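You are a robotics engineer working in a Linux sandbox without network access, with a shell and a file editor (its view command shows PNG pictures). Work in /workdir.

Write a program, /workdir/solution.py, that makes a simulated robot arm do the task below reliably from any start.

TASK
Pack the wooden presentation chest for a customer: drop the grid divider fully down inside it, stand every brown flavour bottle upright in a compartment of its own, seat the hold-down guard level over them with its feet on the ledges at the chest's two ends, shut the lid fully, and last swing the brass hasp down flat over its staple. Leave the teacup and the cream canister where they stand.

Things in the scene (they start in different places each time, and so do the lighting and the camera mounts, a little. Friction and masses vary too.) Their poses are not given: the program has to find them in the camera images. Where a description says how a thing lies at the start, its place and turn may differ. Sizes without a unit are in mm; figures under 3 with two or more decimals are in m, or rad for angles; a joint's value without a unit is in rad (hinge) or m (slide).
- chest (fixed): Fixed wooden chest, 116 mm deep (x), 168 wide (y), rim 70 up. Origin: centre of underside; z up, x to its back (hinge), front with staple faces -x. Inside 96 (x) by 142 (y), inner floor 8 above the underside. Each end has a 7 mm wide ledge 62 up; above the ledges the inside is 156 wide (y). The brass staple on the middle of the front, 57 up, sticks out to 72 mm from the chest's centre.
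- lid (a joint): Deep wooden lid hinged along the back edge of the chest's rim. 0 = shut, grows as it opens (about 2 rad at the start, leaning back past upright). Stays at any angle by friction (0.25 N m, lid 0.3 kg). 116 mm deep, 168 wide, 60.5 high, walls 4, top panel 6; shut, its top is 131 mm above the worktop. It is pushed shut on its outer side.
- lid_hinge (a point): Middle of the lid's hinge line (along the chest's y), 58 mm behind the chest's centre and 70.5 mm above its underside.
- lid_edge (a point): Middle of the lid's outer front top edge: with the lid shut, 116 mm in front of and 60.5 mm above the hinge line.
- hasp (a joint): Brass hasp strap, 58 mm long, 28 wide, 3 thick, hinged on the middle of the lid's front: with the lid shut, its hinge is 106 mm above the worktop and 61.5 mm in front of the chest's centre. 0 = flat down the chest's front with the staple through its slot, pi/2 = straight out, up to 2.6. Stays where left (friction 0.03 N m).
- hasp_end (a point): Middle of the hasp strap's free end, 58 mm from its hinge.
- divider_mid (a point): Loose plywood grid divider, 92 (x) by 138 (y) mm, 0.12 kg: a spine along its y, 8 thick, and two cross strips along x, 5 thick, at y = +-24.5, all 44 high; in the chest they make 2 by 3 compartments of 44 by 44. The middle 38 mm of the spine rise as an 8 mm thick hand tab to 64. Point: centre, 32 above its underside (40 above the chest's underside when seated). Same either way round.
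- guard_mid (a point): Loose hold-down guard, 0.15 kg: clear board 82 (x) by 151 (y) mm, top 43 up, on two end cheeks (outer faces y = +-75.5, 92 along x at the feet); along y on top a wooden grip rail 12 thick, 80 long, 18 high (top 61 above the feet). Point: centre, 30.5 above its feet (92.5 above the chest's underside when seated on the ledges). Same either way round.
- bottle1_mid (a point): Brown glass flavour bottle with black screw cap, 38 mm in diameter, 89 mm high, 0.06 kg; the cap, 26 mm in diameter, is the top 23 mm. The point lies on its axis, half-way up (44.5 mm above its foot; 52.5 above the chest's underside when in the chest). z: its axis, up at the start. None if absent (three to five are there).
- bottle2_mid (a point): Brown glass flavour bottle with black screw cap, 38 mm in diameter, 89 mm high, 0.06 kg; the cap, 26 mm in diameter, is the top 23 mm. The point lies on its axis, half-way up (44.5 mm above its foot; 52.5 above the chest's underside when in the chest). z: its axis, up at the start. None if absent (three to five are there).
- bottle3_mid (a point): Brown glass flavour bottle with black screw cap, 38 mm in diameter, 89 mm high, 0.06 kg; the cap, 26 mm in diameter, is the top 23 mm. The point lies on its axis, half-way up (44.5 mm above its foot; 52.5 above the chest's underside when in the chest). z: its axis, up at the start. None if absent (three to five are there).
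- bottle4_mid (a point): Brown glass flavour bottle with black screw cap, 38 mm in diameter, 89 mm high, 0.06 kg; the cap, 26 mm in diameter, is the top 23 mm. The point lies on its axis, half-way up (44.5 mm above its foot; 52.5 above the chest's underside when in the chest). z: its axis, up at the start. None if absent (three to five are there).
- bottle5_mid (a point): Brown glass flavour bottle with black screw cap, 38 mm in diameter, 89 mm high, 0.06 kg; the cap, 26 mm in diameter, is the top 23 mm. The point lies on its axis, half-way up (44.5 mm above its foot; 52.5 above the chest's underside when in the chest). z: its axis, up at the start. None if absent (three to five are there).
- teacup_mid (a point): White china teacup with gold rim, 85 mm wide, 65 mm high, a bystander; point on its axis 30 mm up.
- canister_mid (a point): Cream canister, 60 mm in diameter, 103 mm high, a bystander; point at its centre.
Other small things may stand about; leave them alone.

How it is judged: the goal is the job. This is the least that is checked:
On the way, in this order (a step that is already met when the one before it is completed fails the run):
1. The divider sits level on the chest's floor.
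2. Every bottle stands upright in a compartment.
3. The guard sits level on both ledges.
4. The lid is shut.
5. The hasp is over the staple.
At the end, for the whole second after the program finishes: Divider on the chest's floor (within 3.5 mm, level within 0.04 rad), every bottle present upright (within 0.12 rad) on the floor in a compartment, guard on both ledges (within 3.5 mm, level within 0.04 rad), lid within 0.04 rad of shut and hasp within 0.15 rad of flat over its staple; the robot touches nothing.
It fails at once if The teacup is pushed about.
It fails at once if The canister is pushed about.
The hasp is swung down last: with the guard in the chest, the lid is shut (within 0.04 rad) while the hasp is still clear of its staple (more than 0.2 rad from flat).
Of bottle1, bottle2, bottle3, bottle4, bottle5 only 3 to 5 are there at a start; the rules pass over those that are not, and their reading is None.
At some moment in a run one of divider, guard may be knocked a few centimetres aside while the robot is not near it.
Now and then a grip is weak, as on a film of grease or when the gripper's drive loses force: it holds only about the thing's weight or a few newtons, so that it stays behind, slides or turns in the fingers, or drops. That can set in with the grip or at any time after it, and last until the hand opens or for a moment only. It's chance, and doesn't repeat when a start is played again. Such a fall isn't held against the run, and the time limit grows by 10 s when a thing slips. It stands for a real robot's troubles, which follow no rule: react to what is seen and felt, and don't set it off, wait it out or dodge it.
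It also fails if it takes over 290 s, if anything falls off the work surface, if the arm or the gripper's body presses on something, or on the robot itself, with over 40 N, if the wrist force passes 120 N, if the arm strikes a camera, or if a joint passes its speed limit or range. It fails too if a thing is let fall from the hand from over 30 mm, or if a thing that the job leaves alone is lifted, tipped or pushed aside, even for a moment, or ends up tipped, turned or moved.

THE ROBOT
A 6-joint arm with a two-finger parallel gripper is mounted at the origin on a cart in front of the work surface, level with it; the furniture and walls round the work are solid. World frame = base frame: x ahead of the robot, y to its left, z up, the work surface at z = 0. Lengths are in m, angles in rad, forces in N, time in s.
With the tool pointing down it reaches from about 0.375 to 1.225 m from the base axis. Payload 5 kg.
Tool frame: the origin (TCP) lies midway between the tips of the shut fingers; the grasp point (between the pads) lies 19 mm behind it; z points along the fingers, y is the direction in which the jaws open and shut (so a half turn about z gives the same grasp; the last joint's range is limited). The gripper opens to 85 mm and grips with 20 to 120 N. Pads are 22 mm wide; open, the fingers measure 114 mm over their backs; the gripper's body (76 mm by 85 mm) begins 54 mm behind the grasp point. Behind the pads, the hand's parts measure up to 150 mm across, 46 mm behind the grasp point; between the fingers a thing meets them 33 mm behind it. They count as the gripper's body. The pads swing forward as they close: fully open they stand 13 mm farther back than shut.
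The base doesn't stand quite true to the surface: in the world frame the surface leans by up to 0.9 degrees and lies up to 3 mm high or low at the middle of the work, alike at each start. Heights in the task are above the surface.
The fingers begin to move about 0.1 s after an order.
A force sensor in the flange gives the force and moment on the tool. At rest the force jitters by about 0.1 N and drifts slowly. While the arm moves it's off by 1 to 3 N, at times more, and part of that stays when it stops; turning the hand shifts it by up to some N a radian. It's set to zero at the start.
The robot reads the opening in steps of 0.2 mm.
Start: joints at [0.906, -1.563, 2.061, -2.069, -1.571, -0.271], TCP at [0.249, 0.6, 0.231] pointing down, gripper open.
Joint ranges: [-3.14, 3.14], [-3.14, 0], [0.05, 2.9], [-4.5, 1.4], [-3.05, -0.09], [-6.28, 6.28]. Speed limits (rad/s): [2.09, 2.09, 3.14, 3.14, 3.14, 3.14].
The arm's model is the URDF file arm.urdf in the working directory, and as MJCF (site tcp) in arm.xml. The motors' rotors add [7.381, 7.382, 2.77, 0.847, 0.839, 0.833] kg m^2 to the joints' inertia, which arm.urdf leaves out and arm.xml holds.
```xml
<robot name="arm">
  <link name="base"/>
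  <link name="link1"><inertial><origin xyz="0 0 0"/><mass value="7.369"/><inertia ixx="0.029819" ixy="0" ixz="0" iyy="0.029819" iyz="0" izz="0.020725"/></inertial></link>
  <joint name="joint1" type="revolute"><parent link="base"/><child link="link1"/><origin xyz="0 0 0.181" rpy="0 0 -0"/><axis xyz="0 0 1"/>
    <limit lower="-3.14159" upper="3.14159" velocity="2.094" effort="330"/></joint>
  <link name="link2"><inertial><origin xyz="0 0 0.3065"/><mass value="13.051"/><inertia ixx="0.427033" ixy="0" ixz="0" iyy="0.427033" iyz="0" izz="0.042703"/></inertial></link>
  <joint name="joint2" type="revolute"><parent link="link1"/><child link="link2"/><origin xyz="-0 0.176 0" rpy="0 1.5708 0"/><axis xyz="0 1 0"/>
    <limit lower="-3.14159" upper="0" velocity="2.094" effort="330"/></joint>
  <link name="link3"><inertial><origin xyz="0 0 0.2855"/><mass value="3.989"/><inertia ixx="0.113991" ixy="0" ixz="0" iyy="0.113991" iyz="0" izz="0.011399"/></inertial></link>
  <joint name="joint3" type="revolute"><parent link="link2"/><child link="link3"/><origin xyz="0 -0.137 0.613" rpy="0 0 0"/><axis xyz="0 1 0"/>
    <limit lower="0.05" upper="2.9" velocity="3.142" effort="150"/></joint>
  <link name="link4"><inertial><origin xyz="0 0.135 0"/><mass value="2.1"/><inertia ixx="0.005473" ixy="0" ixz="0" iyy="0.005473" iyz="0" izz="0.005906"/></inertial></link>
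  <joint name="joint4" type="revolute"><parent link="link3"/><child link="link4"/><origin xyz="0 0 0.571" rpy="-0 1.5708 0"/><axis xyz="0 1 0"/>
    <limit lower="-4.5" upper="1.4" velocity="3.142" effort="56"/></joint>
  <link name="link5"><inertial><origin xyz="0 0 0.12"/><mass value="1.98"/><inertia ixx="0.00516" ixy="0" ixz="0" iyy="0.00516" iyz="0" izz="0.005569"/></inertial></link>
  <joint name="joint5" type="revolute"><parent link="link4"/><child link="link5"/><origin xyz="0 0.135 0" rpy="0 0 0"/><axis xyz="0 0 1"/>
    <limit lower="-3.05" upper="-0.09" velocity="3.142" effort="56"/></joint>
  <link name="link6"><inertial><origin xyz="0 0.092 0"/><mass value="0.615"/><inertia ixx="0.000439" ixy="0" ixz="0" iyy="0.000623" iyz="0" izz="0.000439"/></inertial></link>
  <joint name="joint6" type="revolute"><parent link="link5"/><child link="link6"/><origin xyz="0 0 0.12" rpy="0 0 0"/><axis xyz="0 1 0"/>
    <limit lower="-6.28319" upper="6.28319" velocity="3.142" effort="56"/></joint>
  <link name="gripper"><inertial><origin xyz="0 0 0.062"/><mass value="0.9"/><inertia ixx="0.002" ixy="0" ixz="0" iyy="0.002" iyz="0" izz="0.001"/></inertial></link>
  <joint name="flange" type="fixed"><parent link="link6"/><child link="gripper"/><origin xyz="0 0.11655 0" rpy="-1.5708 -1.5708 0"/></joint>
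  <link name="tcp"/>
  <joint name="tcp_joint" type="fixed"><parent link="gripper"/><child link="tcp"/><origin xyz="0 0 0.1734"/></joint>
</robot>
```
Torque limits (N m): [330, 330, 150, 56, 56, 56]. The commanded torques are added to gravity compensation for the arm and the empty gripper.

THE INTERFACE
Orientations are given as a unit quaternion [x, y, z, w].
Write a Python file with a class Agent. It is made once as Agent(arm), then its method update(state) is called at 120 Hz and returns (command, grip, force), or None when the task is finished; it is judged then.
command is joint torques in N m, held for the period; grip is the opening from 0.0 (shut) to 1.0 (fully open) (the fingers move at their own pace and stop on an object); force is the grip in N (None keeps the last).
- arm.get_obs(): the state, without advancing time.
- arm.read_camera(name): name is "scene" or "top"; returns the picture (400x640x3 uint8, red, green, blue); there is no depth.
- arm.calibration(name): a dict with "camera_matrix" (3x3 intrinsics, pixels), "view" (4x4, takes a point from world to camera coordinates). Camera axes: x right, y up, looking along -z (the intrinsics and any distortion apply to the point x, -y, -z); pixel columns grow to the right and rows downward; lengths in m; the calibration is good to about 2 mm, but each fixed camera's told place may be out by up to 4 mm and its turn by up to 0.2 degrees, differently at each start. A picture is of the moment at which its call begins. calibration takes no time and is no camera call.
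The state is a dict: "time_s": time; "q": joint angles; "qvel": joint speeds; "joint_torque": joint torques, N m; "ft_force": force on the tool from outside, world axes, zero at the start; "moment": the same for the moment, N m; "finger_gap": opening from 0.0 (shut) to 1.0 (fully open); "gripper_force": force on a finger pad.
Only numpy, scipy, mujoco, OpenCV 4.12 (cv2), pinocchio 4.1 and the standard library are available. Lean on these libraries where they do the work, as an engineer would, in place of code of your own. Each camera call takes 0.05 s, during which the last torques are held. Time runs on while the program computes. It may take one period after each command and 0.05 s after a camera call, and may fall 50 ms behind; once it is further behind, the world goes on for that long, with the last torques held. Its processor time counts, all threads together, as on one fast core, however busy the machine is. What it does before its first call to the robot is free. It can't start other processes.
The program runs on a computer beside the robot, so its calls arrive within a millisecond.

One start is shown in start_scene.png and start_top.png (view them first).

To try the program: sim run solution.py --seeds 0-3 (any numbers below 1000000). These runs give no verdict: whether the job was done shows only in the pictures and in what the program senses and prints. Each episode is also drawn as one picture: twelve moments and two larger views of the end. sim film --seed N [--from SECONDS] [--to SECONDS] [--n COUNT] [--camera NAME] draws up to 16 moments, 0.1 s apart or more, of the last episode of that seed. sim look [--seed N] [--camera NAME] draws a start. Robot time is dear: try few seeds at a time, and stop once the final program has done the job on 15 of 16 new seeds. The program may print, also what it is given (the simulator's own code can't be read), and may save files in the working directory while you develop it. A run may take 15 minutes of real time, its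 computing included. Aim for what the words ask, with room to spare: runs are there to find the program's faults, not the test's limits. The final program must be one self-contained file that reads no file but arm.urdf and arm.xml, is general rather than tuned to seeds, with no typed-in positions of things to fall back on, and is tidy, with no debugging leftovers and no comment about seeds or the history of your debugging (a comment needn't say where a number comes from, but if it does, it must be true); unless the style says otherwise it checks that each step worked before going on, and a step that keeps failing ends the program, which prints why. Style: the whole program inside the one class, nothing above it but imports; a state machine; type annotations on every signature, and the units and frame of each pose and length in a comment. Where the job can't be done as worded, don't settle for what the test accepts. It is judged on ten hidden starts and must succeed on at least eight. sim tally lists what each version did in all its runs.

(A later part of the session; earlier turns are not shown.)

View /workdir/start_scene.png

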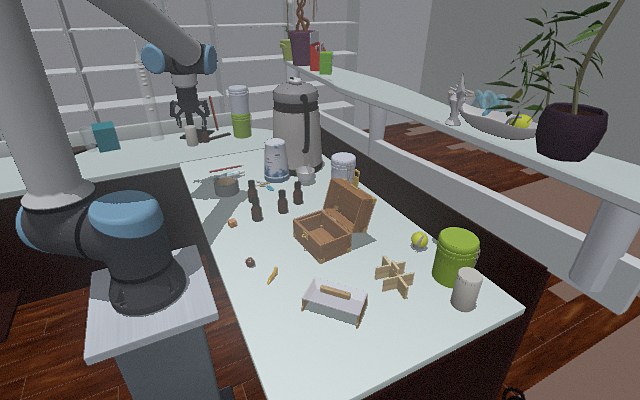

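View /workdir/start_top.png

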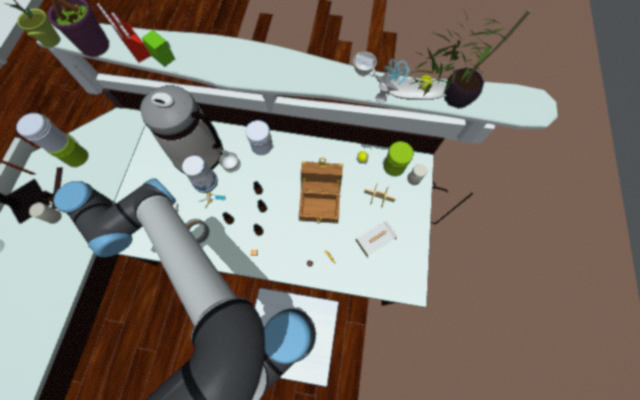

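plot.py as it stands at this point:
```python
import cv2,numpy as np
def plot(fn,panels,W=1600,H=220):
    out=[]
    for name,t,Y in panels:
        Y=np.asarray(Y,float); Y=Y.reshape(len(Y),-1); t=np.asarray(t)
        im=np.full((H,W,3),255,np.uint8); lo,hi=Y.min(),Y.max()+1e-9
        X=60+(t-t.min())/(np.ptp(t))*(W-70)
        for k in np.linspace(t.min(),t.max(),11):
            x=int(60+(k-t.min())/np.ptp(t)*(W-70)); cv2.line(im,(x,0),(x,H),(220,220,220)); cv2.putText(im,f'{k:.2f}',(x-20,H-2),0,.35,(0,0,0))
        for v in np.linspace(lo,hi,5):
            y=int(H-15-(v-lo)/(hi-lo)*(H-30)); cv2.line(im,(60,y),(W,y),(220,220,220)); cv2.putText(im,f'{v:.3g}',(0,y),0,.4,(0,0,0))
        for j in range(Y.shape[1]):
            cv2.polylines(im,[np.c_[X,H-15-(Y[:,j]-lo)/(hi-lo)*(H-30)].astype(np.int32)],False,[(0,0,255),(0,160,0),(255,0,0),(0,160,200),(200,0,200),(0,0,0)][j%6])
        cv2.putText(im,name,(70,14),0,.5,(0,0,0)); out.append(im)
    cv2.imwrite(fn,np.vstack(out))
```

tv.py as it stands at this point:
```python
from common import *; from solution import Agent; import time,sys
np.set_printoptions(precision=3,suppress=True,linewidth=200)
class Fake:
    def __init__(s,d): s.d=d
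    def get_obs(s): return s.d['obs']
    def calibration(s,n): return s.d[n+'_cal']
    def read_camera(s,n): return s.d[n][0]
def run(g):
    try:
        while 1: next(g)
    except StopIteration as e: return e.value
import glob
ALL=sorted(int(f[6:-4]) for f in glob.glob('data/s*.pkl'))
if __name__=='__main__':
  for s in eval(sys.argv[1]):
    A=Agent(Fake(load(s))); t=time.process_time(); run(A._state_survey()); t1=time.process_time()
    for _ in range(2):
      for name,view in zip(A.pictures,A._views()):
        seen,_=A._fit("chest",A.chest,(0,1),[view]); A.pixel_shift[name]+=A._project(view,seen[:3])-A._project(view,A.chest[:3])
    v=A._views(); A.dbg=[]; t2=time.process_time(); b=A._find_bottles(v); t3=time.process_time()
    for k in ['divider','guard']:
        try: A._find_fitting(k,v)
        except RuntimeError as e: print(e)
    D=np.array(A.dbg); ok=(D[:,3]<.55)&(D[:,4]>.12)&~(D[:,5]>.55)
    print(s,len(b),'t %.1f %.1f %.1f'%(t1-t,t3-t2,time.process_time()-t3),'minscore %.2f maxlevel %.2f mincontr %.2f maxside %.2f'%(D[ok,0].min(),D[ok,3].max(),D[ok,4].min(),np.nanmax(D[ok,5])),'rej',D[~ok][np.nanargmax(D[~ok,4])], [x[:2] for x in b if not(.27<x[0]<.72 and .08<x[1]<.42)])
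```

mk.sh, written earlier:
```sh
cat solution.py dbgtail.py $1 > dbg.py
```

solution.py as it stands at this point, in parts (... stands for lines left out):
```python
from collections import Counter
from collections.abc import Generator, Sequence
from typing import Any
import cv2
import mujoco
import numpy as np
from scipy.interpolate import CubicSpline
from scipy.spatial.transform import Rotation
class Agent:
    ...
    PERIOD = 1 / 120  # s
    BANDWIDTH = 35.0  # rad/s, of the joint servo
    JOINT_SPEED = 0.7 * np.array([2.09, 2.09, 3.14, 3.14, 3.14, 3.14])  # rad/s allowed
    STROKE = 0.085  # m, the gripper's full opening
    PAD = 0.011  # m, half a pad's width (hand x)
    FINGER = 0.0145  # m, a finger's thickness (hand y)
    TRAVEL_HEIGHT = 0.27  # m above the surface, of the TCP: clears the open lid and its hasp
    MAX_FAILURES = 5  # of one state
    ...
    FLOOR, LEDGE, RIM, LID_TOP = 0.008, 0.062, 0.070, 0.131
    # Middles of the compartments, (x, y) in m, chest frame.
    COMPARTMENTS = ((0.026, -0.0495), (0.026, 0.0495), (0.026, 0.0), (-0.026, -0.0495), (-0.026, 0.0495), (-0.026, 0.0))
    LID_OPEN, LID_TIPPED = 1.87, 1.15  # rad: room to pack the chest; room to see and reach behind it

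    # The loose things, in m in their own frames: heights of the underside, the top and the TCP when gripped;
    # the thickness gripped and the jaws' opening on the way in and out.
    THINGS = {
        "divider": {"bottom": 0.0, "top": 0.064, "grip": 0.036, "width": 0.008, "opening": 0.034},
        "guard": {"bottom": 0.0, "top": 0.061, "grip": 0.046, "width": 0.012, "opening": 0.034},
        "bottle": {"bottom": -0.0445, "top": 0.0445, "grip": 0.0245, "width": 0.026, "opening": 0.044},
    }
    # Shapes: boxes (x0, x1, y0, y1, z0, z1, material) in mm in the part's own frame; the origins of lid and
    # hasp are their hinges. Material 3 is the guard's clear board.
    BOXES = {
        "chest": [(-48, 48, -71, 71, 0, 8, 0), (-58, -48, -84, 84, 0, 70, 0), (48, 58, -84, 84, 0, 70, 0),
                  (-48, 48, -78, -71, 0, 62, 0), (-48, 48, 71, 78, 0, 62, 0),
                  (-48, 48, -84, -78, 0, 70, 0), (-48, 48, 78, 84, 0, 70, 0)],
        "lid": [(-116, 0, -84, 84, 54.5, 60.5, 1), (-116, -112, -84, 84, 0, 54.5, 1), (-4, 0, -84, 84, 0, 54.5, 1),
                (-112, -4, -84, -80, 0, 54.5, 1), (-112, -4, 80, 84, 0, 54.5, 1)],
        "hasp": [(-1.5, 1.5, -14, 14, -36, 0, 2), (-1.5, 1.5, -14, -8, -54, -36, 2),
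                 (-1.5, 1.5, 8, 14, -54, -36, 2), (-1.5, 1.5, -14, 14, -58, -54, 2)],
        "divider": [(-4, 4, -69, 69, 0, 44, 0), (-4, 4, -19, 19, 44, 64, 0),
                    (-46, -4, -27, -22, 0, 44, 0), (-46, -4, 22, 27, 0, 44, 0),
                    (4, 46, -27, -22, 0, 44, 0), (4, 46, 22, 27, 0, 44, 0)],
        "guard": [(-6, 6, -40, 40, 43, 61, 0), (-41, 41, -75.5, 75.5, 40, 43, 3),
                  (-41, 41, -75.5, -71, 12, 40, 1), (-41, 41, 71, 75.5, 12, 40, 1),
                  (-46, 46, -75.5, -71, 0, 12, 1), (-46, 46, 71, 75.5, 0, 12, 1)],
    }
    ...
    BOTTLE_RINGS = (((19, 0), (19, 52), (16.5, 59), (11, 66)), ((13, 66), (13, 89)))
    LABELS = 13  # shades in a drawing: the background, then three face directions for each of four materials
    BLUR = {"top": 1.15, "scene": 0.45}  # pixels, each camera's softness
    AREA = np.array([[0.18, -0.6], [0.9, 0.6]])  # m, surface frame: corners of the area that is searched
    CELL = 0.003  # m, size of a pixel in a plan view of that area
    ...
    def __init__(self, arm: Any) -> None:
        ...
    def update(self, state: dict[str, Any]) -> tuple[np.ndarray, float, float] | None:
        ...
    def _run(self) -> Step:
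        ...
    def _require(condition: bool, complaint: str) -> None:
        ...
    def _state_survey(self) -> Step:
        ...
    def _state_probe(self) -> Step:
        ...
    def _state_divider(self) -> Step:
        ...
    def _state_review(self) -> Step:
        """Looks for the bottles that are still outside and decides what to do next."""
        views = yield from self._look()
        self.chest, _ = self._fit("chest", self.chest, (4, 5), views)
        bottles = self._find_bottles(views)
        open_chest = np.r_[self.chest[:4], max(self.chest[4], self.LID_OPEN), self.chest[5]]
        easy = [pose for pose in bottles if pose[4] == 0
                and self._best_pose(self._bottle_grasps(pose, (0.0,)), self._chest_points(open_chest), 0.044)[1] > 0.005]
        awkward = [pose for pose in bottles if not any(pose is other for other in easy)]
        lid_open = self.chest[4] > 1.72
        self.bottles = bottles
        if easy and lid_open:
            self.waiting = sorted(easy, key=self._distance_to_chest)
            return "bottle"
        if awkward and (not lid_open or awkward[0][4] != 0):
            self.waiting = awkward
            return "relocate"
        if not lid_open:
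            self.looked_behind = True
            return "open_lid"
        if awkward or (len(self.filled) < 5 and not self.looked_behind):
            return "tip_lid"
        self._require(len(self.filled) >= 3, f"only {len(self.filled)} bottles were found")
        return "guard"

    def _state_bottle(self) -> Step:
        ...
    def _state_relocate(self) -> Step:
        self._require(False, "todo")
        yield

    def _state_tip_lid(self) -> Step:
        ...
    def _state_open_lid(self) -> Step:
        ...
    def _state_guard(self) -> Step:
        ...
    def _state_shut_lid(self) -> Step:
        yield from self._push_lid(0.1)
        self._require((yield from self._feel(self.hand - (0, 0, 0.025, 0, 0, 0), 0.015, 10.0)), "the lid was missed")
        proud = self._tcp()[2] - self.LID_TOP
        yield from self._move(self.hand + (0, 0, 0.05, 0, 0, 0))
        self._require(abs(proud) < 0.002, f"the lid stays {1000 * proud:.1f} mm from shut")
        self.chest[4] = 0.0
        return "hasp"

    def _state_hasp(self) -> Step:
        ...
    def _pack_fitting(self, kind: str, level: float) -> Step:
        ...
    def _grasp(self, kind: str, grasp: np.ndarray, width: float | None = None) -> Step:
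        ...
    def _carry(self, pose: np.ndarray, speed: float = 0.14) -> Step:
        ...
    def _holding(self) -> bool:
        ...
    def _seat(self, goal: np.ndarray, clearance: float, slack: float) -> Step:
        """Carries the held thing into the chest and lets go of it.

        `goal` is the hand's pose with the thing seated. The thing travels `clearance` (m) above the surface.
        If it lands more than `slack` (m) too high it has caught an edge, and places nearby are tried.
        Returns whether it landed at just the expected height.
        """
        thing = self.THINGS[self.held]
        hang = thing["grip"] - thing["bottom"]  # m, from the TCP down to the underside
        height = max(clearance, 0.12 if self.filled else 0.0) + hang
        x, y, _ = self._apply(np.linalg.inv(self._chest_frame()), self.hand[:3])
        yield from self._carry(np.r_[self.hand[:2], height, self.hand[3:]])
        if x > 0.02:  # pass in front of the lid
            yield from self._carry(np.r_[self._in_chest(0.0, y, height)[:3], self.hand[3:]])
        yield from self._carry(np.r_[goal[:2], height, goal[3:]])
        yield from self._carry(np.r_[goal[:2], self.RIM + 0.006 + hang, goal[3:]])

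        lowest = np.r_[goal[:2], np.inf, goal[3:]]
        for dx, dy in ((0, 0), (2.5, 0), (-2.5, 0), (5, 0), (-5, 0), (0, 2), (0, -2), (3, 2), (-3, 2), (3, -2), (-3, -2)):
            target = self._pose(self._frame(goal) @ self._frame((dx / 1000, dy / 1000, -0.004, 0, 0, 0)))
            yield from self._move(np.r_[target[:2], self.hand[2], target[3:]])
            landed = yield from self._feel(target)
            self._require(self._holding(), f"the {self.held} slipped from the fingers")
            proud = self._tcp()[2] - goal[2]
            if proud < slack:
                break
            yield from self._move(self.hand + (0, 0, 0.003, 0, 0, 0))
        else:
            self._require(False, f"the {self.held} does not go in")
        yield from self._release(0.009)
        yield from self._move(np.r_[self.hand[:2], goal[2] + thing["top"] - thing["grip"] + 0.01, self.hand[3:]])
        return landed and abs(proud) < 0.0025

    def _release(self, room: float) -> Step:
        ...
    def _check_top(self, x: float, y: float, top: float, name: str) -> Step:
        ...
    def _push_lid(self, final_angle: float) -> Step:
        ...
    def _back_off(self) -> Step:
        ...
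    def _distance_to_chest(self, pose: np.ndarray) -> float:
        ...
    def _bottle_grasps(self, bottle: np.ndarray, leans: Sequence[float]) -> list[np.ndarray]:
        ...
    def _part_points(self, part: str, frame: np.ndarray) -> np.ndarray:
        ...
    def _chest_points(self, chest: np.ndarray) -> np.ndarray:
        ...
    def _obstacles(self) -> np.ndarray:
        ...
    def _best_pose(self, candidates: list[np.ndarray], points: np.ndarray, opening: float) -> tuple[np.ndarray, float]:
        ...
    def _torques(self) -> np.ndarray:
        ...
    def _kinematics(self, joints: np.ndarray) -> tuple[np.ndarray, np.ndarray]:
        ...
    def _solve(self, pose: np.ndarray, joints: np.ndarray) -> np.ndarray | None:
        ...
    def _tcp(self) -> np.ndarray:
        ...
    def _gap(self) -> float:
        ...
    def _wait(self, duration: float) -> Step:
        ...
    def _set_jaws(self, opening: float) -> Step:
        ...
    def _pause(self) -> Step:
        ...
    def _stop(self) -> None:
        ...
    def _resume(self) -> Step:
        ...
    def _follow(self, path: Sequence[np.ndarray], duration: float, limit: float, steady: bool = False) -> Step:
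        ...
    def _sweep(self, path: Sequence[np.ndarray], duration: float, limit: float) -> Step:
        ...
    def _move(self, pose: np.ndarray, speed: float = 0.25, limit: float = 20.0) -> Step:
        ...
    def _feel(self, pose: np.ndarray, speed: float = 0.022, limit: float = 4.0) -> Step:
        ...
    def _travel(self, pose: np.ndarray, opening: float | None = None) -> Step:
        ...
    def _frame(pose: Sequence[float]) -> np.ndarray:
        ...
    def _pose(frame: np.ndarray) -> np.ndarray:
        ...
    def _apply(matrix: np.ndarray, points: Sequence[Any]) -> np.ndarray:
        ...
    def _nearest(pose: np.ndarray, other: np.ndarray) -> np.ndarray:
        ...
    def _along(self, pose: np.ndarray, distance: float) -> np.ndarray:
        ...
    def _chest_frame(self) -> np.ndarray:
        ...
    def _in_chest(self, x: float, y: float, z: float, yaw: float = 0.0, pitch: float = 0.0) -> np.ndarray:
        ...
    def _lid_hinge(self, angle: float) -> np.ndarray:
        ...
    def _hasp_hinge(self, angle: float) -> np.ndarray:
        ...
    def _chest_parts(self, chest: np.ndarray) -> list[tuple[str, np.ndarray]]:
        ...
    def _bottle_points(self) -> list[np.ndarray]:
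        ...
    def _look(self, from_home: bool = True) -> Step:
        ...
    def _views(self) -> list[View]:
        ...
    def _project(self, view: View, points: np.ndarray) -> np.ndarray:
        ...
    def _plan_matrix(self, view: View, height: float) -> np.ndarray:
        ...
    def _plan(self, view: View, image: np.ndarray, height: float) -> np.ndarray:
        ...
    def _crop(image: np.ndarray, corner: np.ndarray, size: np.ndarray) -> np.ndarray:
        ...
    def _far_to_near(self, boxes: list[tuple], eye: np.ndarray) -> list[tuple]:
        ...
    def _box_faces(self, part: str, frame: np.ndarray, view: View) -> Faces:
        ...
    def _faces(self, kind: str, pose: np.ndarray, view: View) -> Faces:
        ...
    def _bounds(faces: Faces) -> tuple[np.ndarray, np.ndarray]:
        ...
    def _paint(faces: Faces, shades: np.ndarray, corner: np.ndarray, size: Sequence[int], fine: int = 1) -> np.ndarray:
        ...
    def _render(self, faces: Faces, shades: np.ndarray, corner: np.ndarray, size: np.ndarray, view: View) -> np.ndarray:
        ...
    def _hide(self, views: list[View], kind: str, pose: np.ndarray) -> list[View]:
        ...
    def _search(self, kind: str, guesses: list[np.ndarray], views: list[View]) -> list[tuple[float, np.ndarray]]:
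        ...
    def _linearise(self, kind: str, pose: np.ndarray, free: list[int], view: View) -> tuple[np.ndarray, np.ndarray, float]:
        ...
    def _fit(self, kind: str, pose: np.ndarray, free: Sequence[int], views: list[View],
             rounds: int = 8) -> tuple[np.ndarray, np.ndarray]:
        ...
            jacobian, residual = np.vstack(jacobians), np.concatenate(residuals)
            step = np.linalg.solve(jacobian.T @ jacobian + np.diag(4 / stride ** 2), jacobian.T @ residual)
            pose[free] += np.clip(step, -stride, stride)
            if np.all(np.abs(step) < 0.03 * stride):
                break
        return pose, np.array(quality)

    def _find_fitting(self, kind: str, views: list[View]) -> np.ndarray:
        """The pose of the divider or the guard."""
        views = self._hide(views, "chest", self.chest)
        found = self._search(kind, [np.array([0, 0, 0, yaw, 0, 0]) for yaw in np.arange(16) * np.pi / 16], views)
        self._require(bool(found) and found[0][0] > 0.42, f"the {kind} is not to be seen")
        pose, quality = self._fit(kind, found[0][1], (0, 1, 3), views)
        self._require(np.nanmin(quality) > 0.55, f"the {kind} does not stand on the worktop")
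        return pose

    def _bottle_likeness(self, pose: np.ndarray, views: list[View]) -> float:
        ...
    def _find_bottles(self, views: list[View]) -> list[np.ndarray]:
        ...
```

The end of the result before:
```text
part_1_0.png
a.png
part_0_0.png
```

```bash
cd /workdir; python3 - <<'E'
s=open('solution.py').read()
def rep(a,b):
    global s
    assert s.count(a)==1,a
    s=s.replace(a,b)
rep('''        x, y, _ = self._apply(np.linalg.inv(self._chest_frame()), self.hand[:3])
        yield from self._carry(np.r_[self.hand[:2], height, self.hand[3:]])
        if x > 0.02:  # pass in front of the lid
            yield from self._carry(np.r_[self._in_chest(0.0, y, height)[:3], self.hand[3:]])
        yield from self._carry(np.r_[goal[:2], height, goal[3:]])
''','''        yield from self._carry(np.r_[self.hand[:2], height, self.hand[3:]])
        x, y, _ = self._apply(np.linalg.inv(self._chest_frame()), self.hand[:3])
        front = 0.055 - thing["radius"]  # m, chest frame: in front of this the thing may turn without meeting the lid
        if x > front + 0.005:
            side = np.copysign(max(abs(y), 0.09 + thing["radius"]), y)
            if x > 0.1 and abs(y) < abs(side):
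                yield from self._carry(np.r_[self._in_chest(x, side, height)[:3], self.hand[3:]])
            yield from self._carry(np.r_[self._in_chest(front, side, height)[:3], self.hand[3:]])
        if front < 0:
            yield from self._carry(np.r_[self._in_chest(front, 0, height)[:3], goal[3:]])
        yield from self._carry(np.r_[goal[:2], height, goal[3:]])
''')
rep('"width": 0.008, "opening": 0.034}','"width": 0.008, "opening": 0.034, "radius": 0.075}')
rep('"width": 0.012, "opening": 0.034}','"width": 0.012, "opening": 0.034, "radius": 0.089}')
rep('"opening": 0.044}','"opening": 0.044, "radius": 0.019}')
rep('''        self.chest, _ = self._fit("chest", self.chest, (4, 5), views)
        bottles =''','''        self._read_hinges(views)
        bottles =''')
rep('''        yield from self._push_lid(0.1)
''','''        self._read_hinges((yield from self._look()))
        yield from self._push_lid(0.1)
''')
rep('''    def _find_fitting(''','''    def _read_hinges(self, views: list[View]) -> None:
        """Measures the angles of the lid and the hasp, wherever in their ranges they are."""
        for index in (4, 5):
            poses = np.tile(self.chest, (27, 1))
            poses[:, index] = np.linspace(0, 2.6, 27)
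            scores = np.zeros(27)
            for view in views:
                for row, pose in enumerate(poses):
                    faces = self._faces("chest", pose, view)
                    window = self._bounds(faces)
                    scores[row] += np.sum(self._paint(faces, np.ones(self.LABELS), *window) * (self._crop(view["wood"], *window) - 0.4))
            self.chest, _ = self._fit("chest", poses[scores.argmax()], (index,), views, 4)

    def _find_fitting(''')
rep('''        self._require(False, "todo")
        yield
''','''        """Moves a bottle that the hand can't take from straight above to a clear place, standing it up if it lies."""
        bottle = self.waiting.pop(0)
        self.bottles = [pose for pose in self.bottles if pose is not bottle]
        points = self._obstacles()
        grasp, room = self._best_pose(self._bottle_grasps(bottle, (0.0, 0.2, 0.35, 0.5)), points, 0.044)
        self._require(room > -0.002, "there is no room to grip a bottle")
        place = self.vacated[0]
        drop, _ = self._best_pose([np.r_[place - self._frame((0,0,0,yaw,0,0))[:2,:2] @ (self._frame((0,0,0,-grasp[3],0,0))[:2,:2] @ (bottle[:2]-grasp[:2])), grasp[2], yaw, grasp[4:]] for yaw in grasp[3]+np.array([0,.5,-.5,1,-1])], points, 0.044)
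        yield from self._travel(self._along(grasp, 0.12), 0.044)
        yield from self._move(self._along(grasp, 0.04))
        yield from self._grasp("bottle", grasp)
        yield from self._carry(self._along(grasp, 0.12))
        yield from self._carry(np.r_[drop[:2], self.hand[2], drop[3:]])
        yield from self._carry(drop + (0, 0, 0.015, 0, 0, 0))
        yield from self._feel(drop - (0, 0, 0.005, 0, 0, 0))
        yield from self._release(0.012)
        yield from self._move(self._along(self.hand, 0.05))
        return "review"
''')
open('solution.py','w').write(s)
E
sh mk.sh; time sim run dbg.py --seeds 0-3
```

```text
seed 0: ran (137.89 s, 3.67 s of it while the program computed)
  peaks (forces smoothed over 0.04 s; joint_speed as a share of its limit): {'wrist_N': 15.88, 'joint_speed': 0.69}
  printed:
    [0.0] survey [0.2] probe (1 -53.0 62.0 66.7) (1 -52.9 -62.0 65.7) (1 30.1 -80.1 65.7) (1 30.1 80.0 67.1) (1 0.0 60.7 50.3) (1 -37.5 42.0 50.3) (1 -36.5 -42.0 50.4) (1 -0.0 -57.8 50.3) [17.6] divider 
       surface [ 0.0005  0.0019 -0.0014 -0.     -0.0044  0.0079] {'top': array([ 0.5636, -0.2977]), 'scene': array([ 0.0723, -0.7689])} [ 0.5295 -0.0296  0.     -0.2127  1.9351  1.9139]
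    (1 0.0 -0.0 44.0) (1 0.1 -0.0 72.0) [35.6] review 
       chest [ 0.5295 -0.0296  0.     -0.2127  1.9339  1.9081] bottles [(0.409, 0.19, 0.0), (0.612, 0.226, 0.0), (0.404, 0.393, 0.0), (0.497, 0.288, 0.0)]
    [38.4] bottle (0 26.1 -49.5 73.1) (1 26.0 -49.5 97.1) [51.4] bottle (1 26.0 49.5 77.2) [62.4] bottle (1 26.1 0.0 77.2) [74.2] bottle (1 -26.0 -49.5 77.2) [87.2] tip_lid [93.4] review 
       chest [ 0.5295 -0.0296  0.     -0.2127  1.1994  1.8959] bottles []
    [95.8] open_lid [101.1] review 
       chest [ 0.5295 -0.0296  0.     -0.2127  1.8645  1.9019] bottles []
    [103.7] guard (1 -0.0 0.0 108.1) (1 0.1 -0.0 123.0) [117.1] shut_lid (1 -19.0 -62.1 131.0) [128.4] hasp (1 -73.3 0.0 76.7) Chest packed with 4 bottles and fastened after 136.6 s.
    tag 70189
seed 1: ran (139.02 s, 3.82 s of it while the program computed)
  peaks (forces smoothed over 0.04 s; joint_speed as a share of its limit): {'wrist_N': 12.85, 'joint_speed': 0.69}
  printed:
    [0.0] survey [0.2] probe (1 -53.0 62.0 73.6) (1 -53.0 -62.0 72.8) (1 30.0 -80.0 73.1) (1 30.1 80.0 74.1) (1 0.0 54.5 57.5) (1 -41.0 42.0 57.4) (1 -40.2 -42.0 57.5) (1 -0.0 -64.0 57.4) [16.3] divider 
       surface [-0.0024 -0.005  -0.0011  0.     -0.0037  0.0074] {'top': array([-1.361 ,  1.1661]), 'scene': array([ 0.2062, -0.1401])} [0.5282 0.0034 0.     0.1972 1.8836 1.5543]
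    (1 -0.0 0.0 44.3) (1 0.1 -0.0 72.0) [35.2] review 
       chest [0.5282 0.0034 0.     0.1972 1.8913 1.5327] bottles [(0.524, 0.343, 0.0), (0.597, 0.147, 0.0), (0.427, 0.362, 0.0), (0.48, 0.253, 0.0), (0.513, 0.139, 0.0)]
    [38.0] bottle (1 26.0 -49.5 77.1) [48.7] bottle (1 26.0 49.5 77.1) [60.0] bottle (1 26.0 -0.0 77.1) [71.1] bottle 76.2 s, bottle: the bottle slipped from the fingers
    [76.9] review 
       chest [0.5282 0.0034 0.     0.1972 1.8922 1.5298] bottles [(0.526, 0.344, 0.0), (0.427, 0.362, 0.0)]
    [78.8] bottle (1 -25.9 -49.6 77.0) [91.3] bottle (1 -26.0 49.5 77.1) [103.2] review 
       chest [0.5282 0.0034 0.     0.1972 1.8954 1.5297] bottles []
    [105.8] guard (1 -0.0 0.0 108.2) (1 0.1 -0.0 123.0) [118.1] shut_lid (1 -18.9 -62.1 131.0) [129.4] hasp (1 -73.3 0.1 76.8) Chest packed with 5 bottles and fastened after 137.7 s.
    tag 64766
seed 2: ran (143.16 s, 3.67 s of it while the program computed)
  peaks (forces smoothed over 0.04 s; joint_speed as a share of its limit): {'wrist_N': 16.65, 'joint_speed': 0.69}
  printed:
    [0.0] survey [0.2] probe (1 -52.9 62.0 68.4) (1 -53.0 -62.0 67.5) (1 30.0 -80.0 67.5) (1 30.1 80.0 68.8) (1 0.0 58.9 52.1) (1 -35.4 42.0 52.1) (1 -35.1 -42.0 52.1) (1 -0.1 -59.6 52.0) [17.1] divider 
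       surface [ 0.0018 -0.0003 -0.0011 -0.     -0.0037  0.0076] {'top': array([ 0.1979, -0.5027]), 'scene': array([-1.0613, -0.3818])} [ 0.4528 -0.0445  0.     -0.1795  1.9099  1.7814]
    (1 -0.0 0.0 44.1) (1 0.1 -0.0 72.0) [35.4] review 
       chest [ 0.4528 -0.0445  0.     -0.1795  1.9077  1.7961] bottles [(0.652, 0.29, 0.0), (0.585, 0.23, 0.0), (0.514, 0.11, 0.0), (0.5, 0.219, 0.0), (0.432, 0.244, 0.0)]
    [38.3] bottle 44.2 s, bottle: the bottle slipped from the fingers
    [44.8] review 
       chest [ 0.4528 -0.0445  0.     -0.1795  1.9051  1.7998] bottles [(0.652, 0.29, 0.0), (0.585, 0.23, 0.0), (0.5, 0.219, 0.0), (0.514, 0.11, 0.0), (0.432, 0.244, 0.0)]
    [47.0] bottle (0 26.1 -49.6 73.1) (1 26.1 -49.5 97.0) [59.5] bottle (1 26.0 49.5 77.1) [70.5] bottle (1 26.0 0.0 77.2) [82.0] bottle (1 -25.9 -49.5 77.0) [94.3] bottle (1 -26.0 49.5 76.9) [107.0] review 
       chest [ 0.4528 -0.0445  0.     -0.1795  1.9051  1.8003] bottles []
    [109.7] guard (1 0.0 -0.0 110.5) (1 0.1 -0.0 123.0) [122.8] shut_lid (1 -18.9 -62.1 131.0) [133.7] hasp (1 -73.3 0.1 76.8) Chest packed with 5 bottles and fastened after 141.9 s.
    tag 66241
seed 3: ran (132.07 s, 3.52 s of it while the program computed)
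  peaks (forces smoothed over 0.04 s; joint_speed as a share of its limit): {'wrist_N': 16.57, 'joint_speed': 0.69}
  printed:
    [0.0] survey [0.2] probe (1 -52.9 62.0 71.9) (1 -53.0 -62.0 71.0) (1 30.1 -80.1 71.2) (1 30.1 80.0 72.4) (1 -0.0 59.6 55.6) (1 -36.9 42.0 55.7) (1 -35.9 -42.0 55.6) (1 -0.0 -58.9 55.5) [16.6] divider 
       surface [ 0.0008  0.0008 -0.0013  0.     -0.0043  0.0078] {'top': array([0.3005, 0.2646]), 'scene': array([-0.2262,  0.5153])} [ 0.4889 -0.019   0.      0.0363  1.8406  1.5834]
    (1 0.0 -0.0 44.0) (1 0.1 -0.0 72.0) [34.2] review 
       chest [ 0.4889 -0.019   0.      0.0363  1.8533  1.536 ] bottles [(0.467, 0.343, 0.0), (0.578, 0.213, 0.0), (0.444, 0.245, 0.0), (0.5, 0.131, 0.0), (0.682, 0.202, 0.0)]
    [37.0] bottle (1 26.0 -49.5 77.1) [48.5] bottle (1 26.1 49.5 77.2) [59.7] bottle (1 26.0 0.0 77.1) [71.0] bottle (1 -26.0 -49.5 77.1) [83.5] bottle (1 -26.0 49.5 77.2) [95.3] review 
       chest [ 0.4889 -0.019   0.      0.0363  1.86    1.5345] bottles []
    [97.9] guard (1 -0.0 -0.0 108.1) (1 0.1 -0.0 123.0) [111.2] shut_lid (1 -19.0 -62.1 131.0) [122.4] hasp (1 -73.3 0.1 76.8) Chest packed with 5 bottles and fastened after 130.8 s.
    tag 83016
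seed 0 drawn, picture: /workdir/pics/film_52_0.png
seed 1 drawn, picture: /workdir/pics/film_52_1.png
seed 2 drawn, picture: /workdir/pics/film_52_2.png
seed 3 drawn, picture: /workdir/pics/film_52_3.png
4 run

real	2m10.237s
user	0m0.024s
sys	0m0.004s
```

```bash
cd /workdir; python3 - <<'E'
from plot import *; import pickle
P=[]
for tag,a,b in [(70189,40,51),(64766,73,78),(66241,41,60),(66241,113,122)]:
    L,S=pickle.load(open(f'data/run_{tag}.pkl','rb')); L=L[(L[:,0]>a)&(L[:,0]<b)]; t=L[:,0]
    P+=[('z*100,Fz',t,np.c_[L[:,3]*100,L[:,9]]),('gap,force',t,L[:,13:15])]
plot('pics/a.png',P,H=150,W=1400)
E
```

View /workdir/pics/a.png

View /workdir/pics/film_52_2.png

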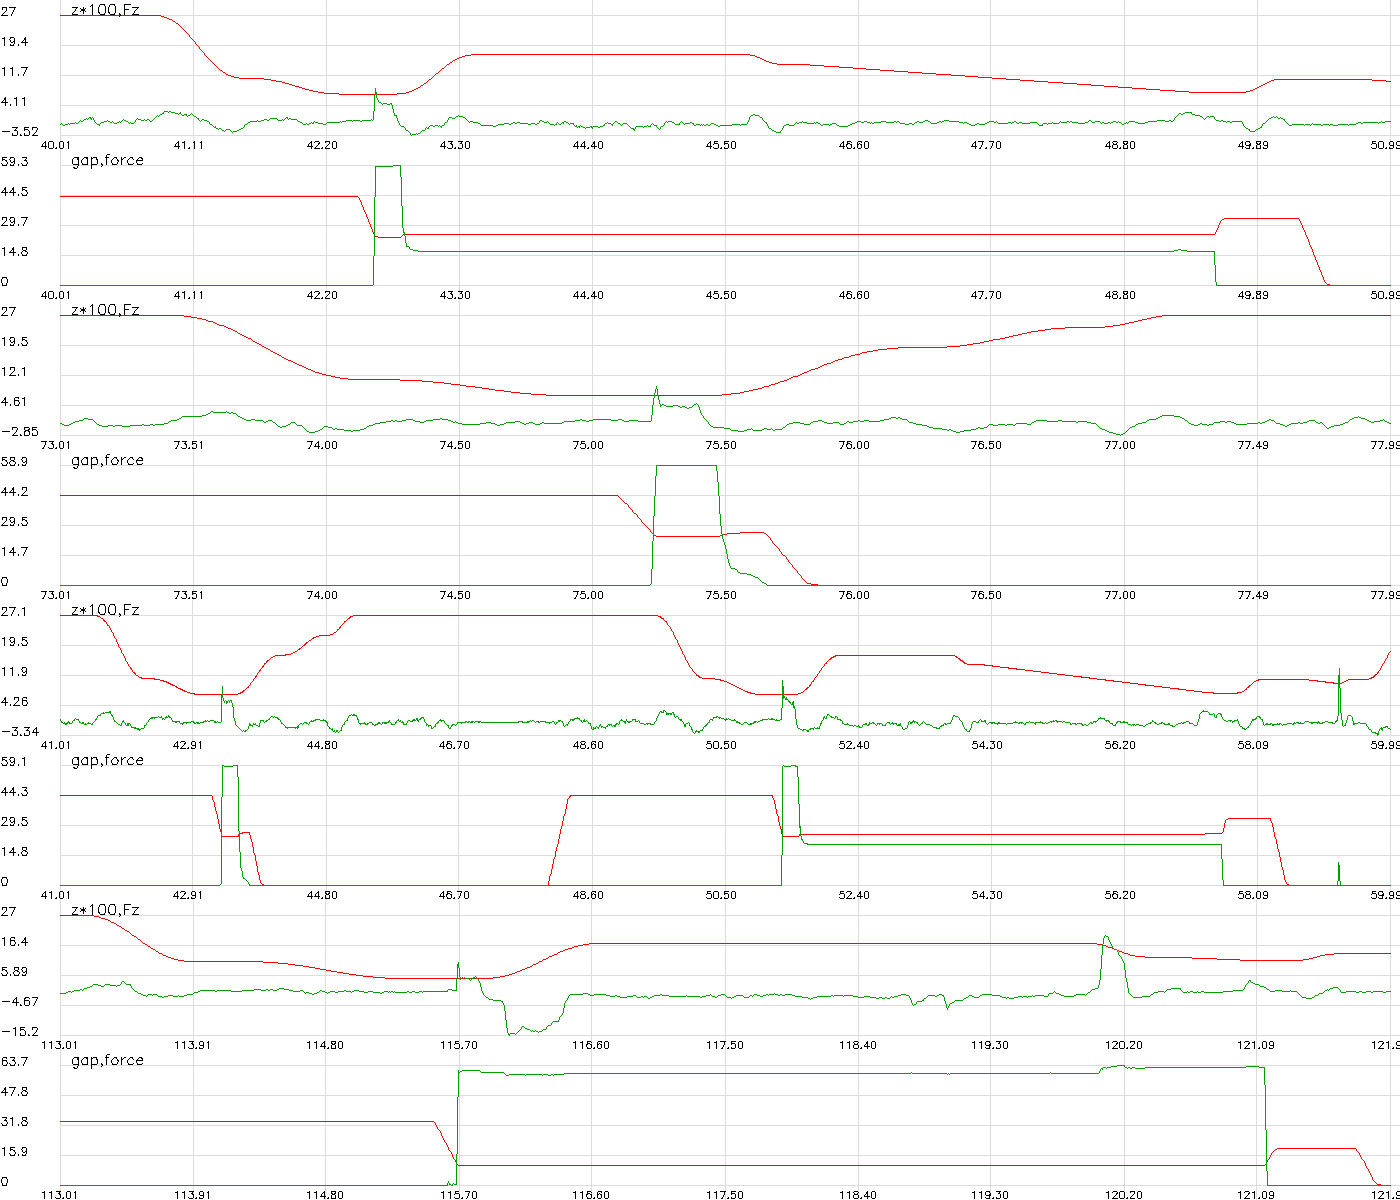

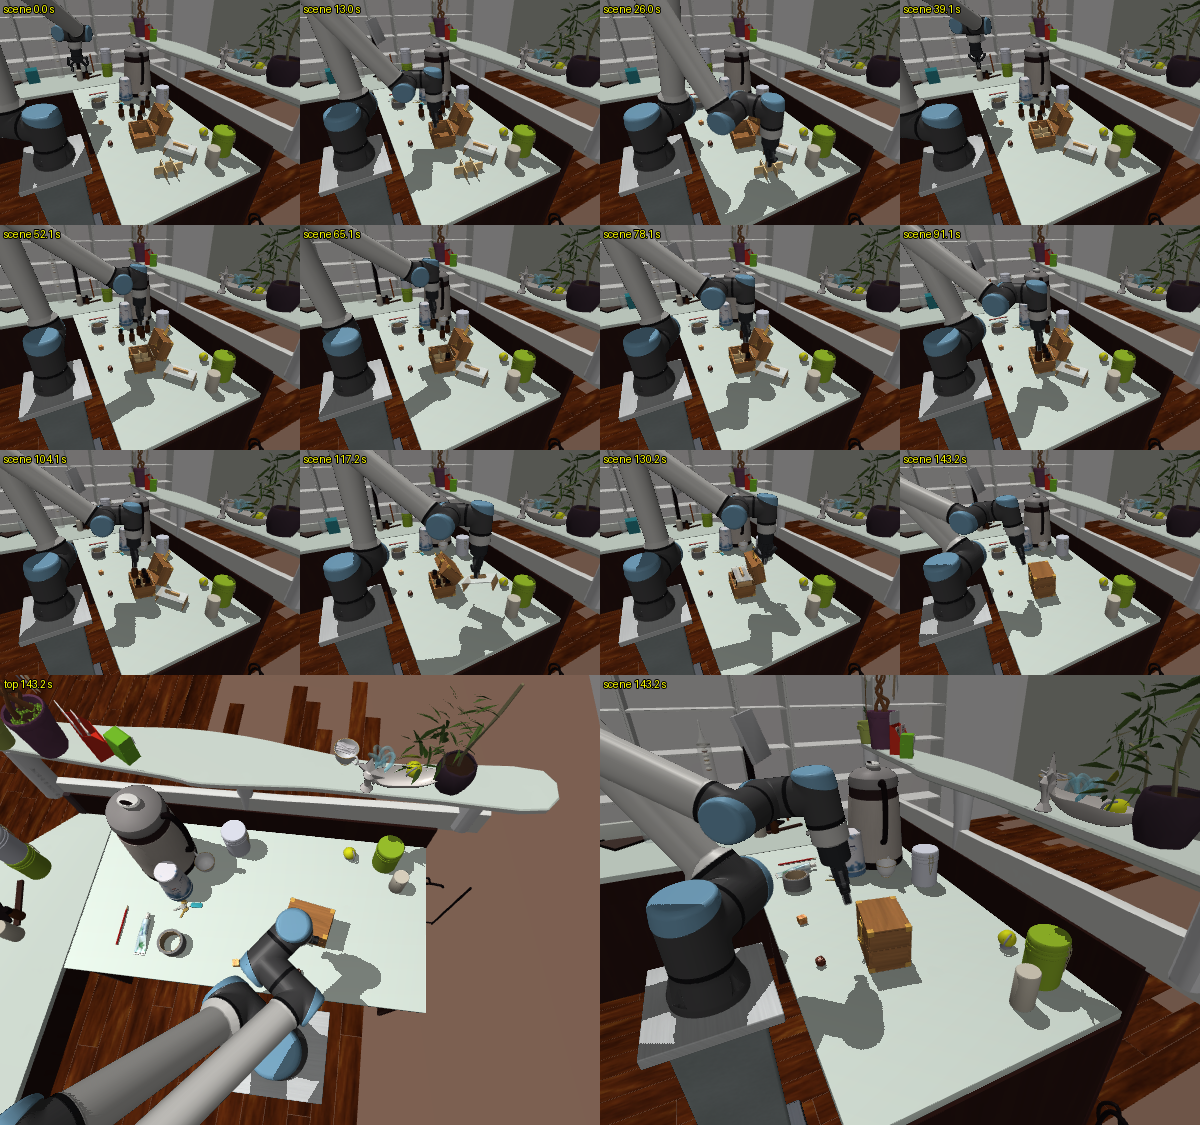

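```bash
cd /workdir; cat > tr.py <<'E'
from tv import *
for s in ALL:
    A=Agent(Fake(load(s))); run(A._state_survey())
    for _ in range(2):
      for name,view in zip(A.pictures,A._views()):
        seen,_=A._fit("chest",A.chest,(0,1),[view]); A.pixel_shift[name]+=A._project(view,seen[:3])-A._project(view,A.chest[:3])
    v=A._views(); pts=A._chest_points(A.chest); inv=np.linalg.inv(A._chest_frame()); o=f'{s} x={A.chest[0]:.3f} '
    for k in ['divider','guard']:
        p=A._find_fitting(k,v); g=A._pose(A._frame(p)@A._frame((0,0,A.THINGS[k]['grip'],np.pi/2,0,0)))
        r=A._best_pose([g],pts,.034)[1]; l=A._apply(inv,p[:3]); P=A._part_points(k,A._frame(p))
        d=np.linalg.norm(P[::3,None,:2]-pts[None,:,:2],axis=-1).min()
        if r<.03 or d<.02: o+=f'{k} room {r*1e3:.0f} plan {d*1e3:.0f} at {l[:2]*1e3} '
    for b in A._find_bottles(v):
        r=A._best_pose(A._bottle_grasps(b,(0,)),pts,.044)[1]
        if r<.014: o+=f'bottle room {r*1e3:.0f} at {A._apply(inv,b[:3])[:2]*1e3} '
    if len(o)>14: print(o)
E
OMP_NUM_THREADS=1 python3 tr.py; for s in $(seq 200 263); do sim look --seed $s --camera top; done >/dev/null; python3 -c "
import cv2,glob,numpy as np
fs=sorted(glob.glob('pics/look_*'),key=lambda f:int(f[10:-4]))
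ims=[cv2.resize(cv2.imread(f)[135:275,255:435],None,fx=1.35,fy=1.35,interpolation=cv2.INTER_CUBIC) for f in fs]
for i,m in enumerate(ims): cv2.putText(m,str(200+i),(5,180),0,.5,(0,0,255))
cv2.imwrite('pics/a.png',np.vstack([np.hstack(ims[i*8:i*8+8]) for i in range(8)]))"; rm pics/look_*
```

View /workdir/pics/a.png

```text
0 x=0.530 guard room 3 plan 32 at [ 158.601 -156.768] 
1 x=0.528 bottle room 5 at [ 93.971 127.426] 
2 x=0.453 guard room 41 plan 5 at [ 160.916 -173.35 ]
```

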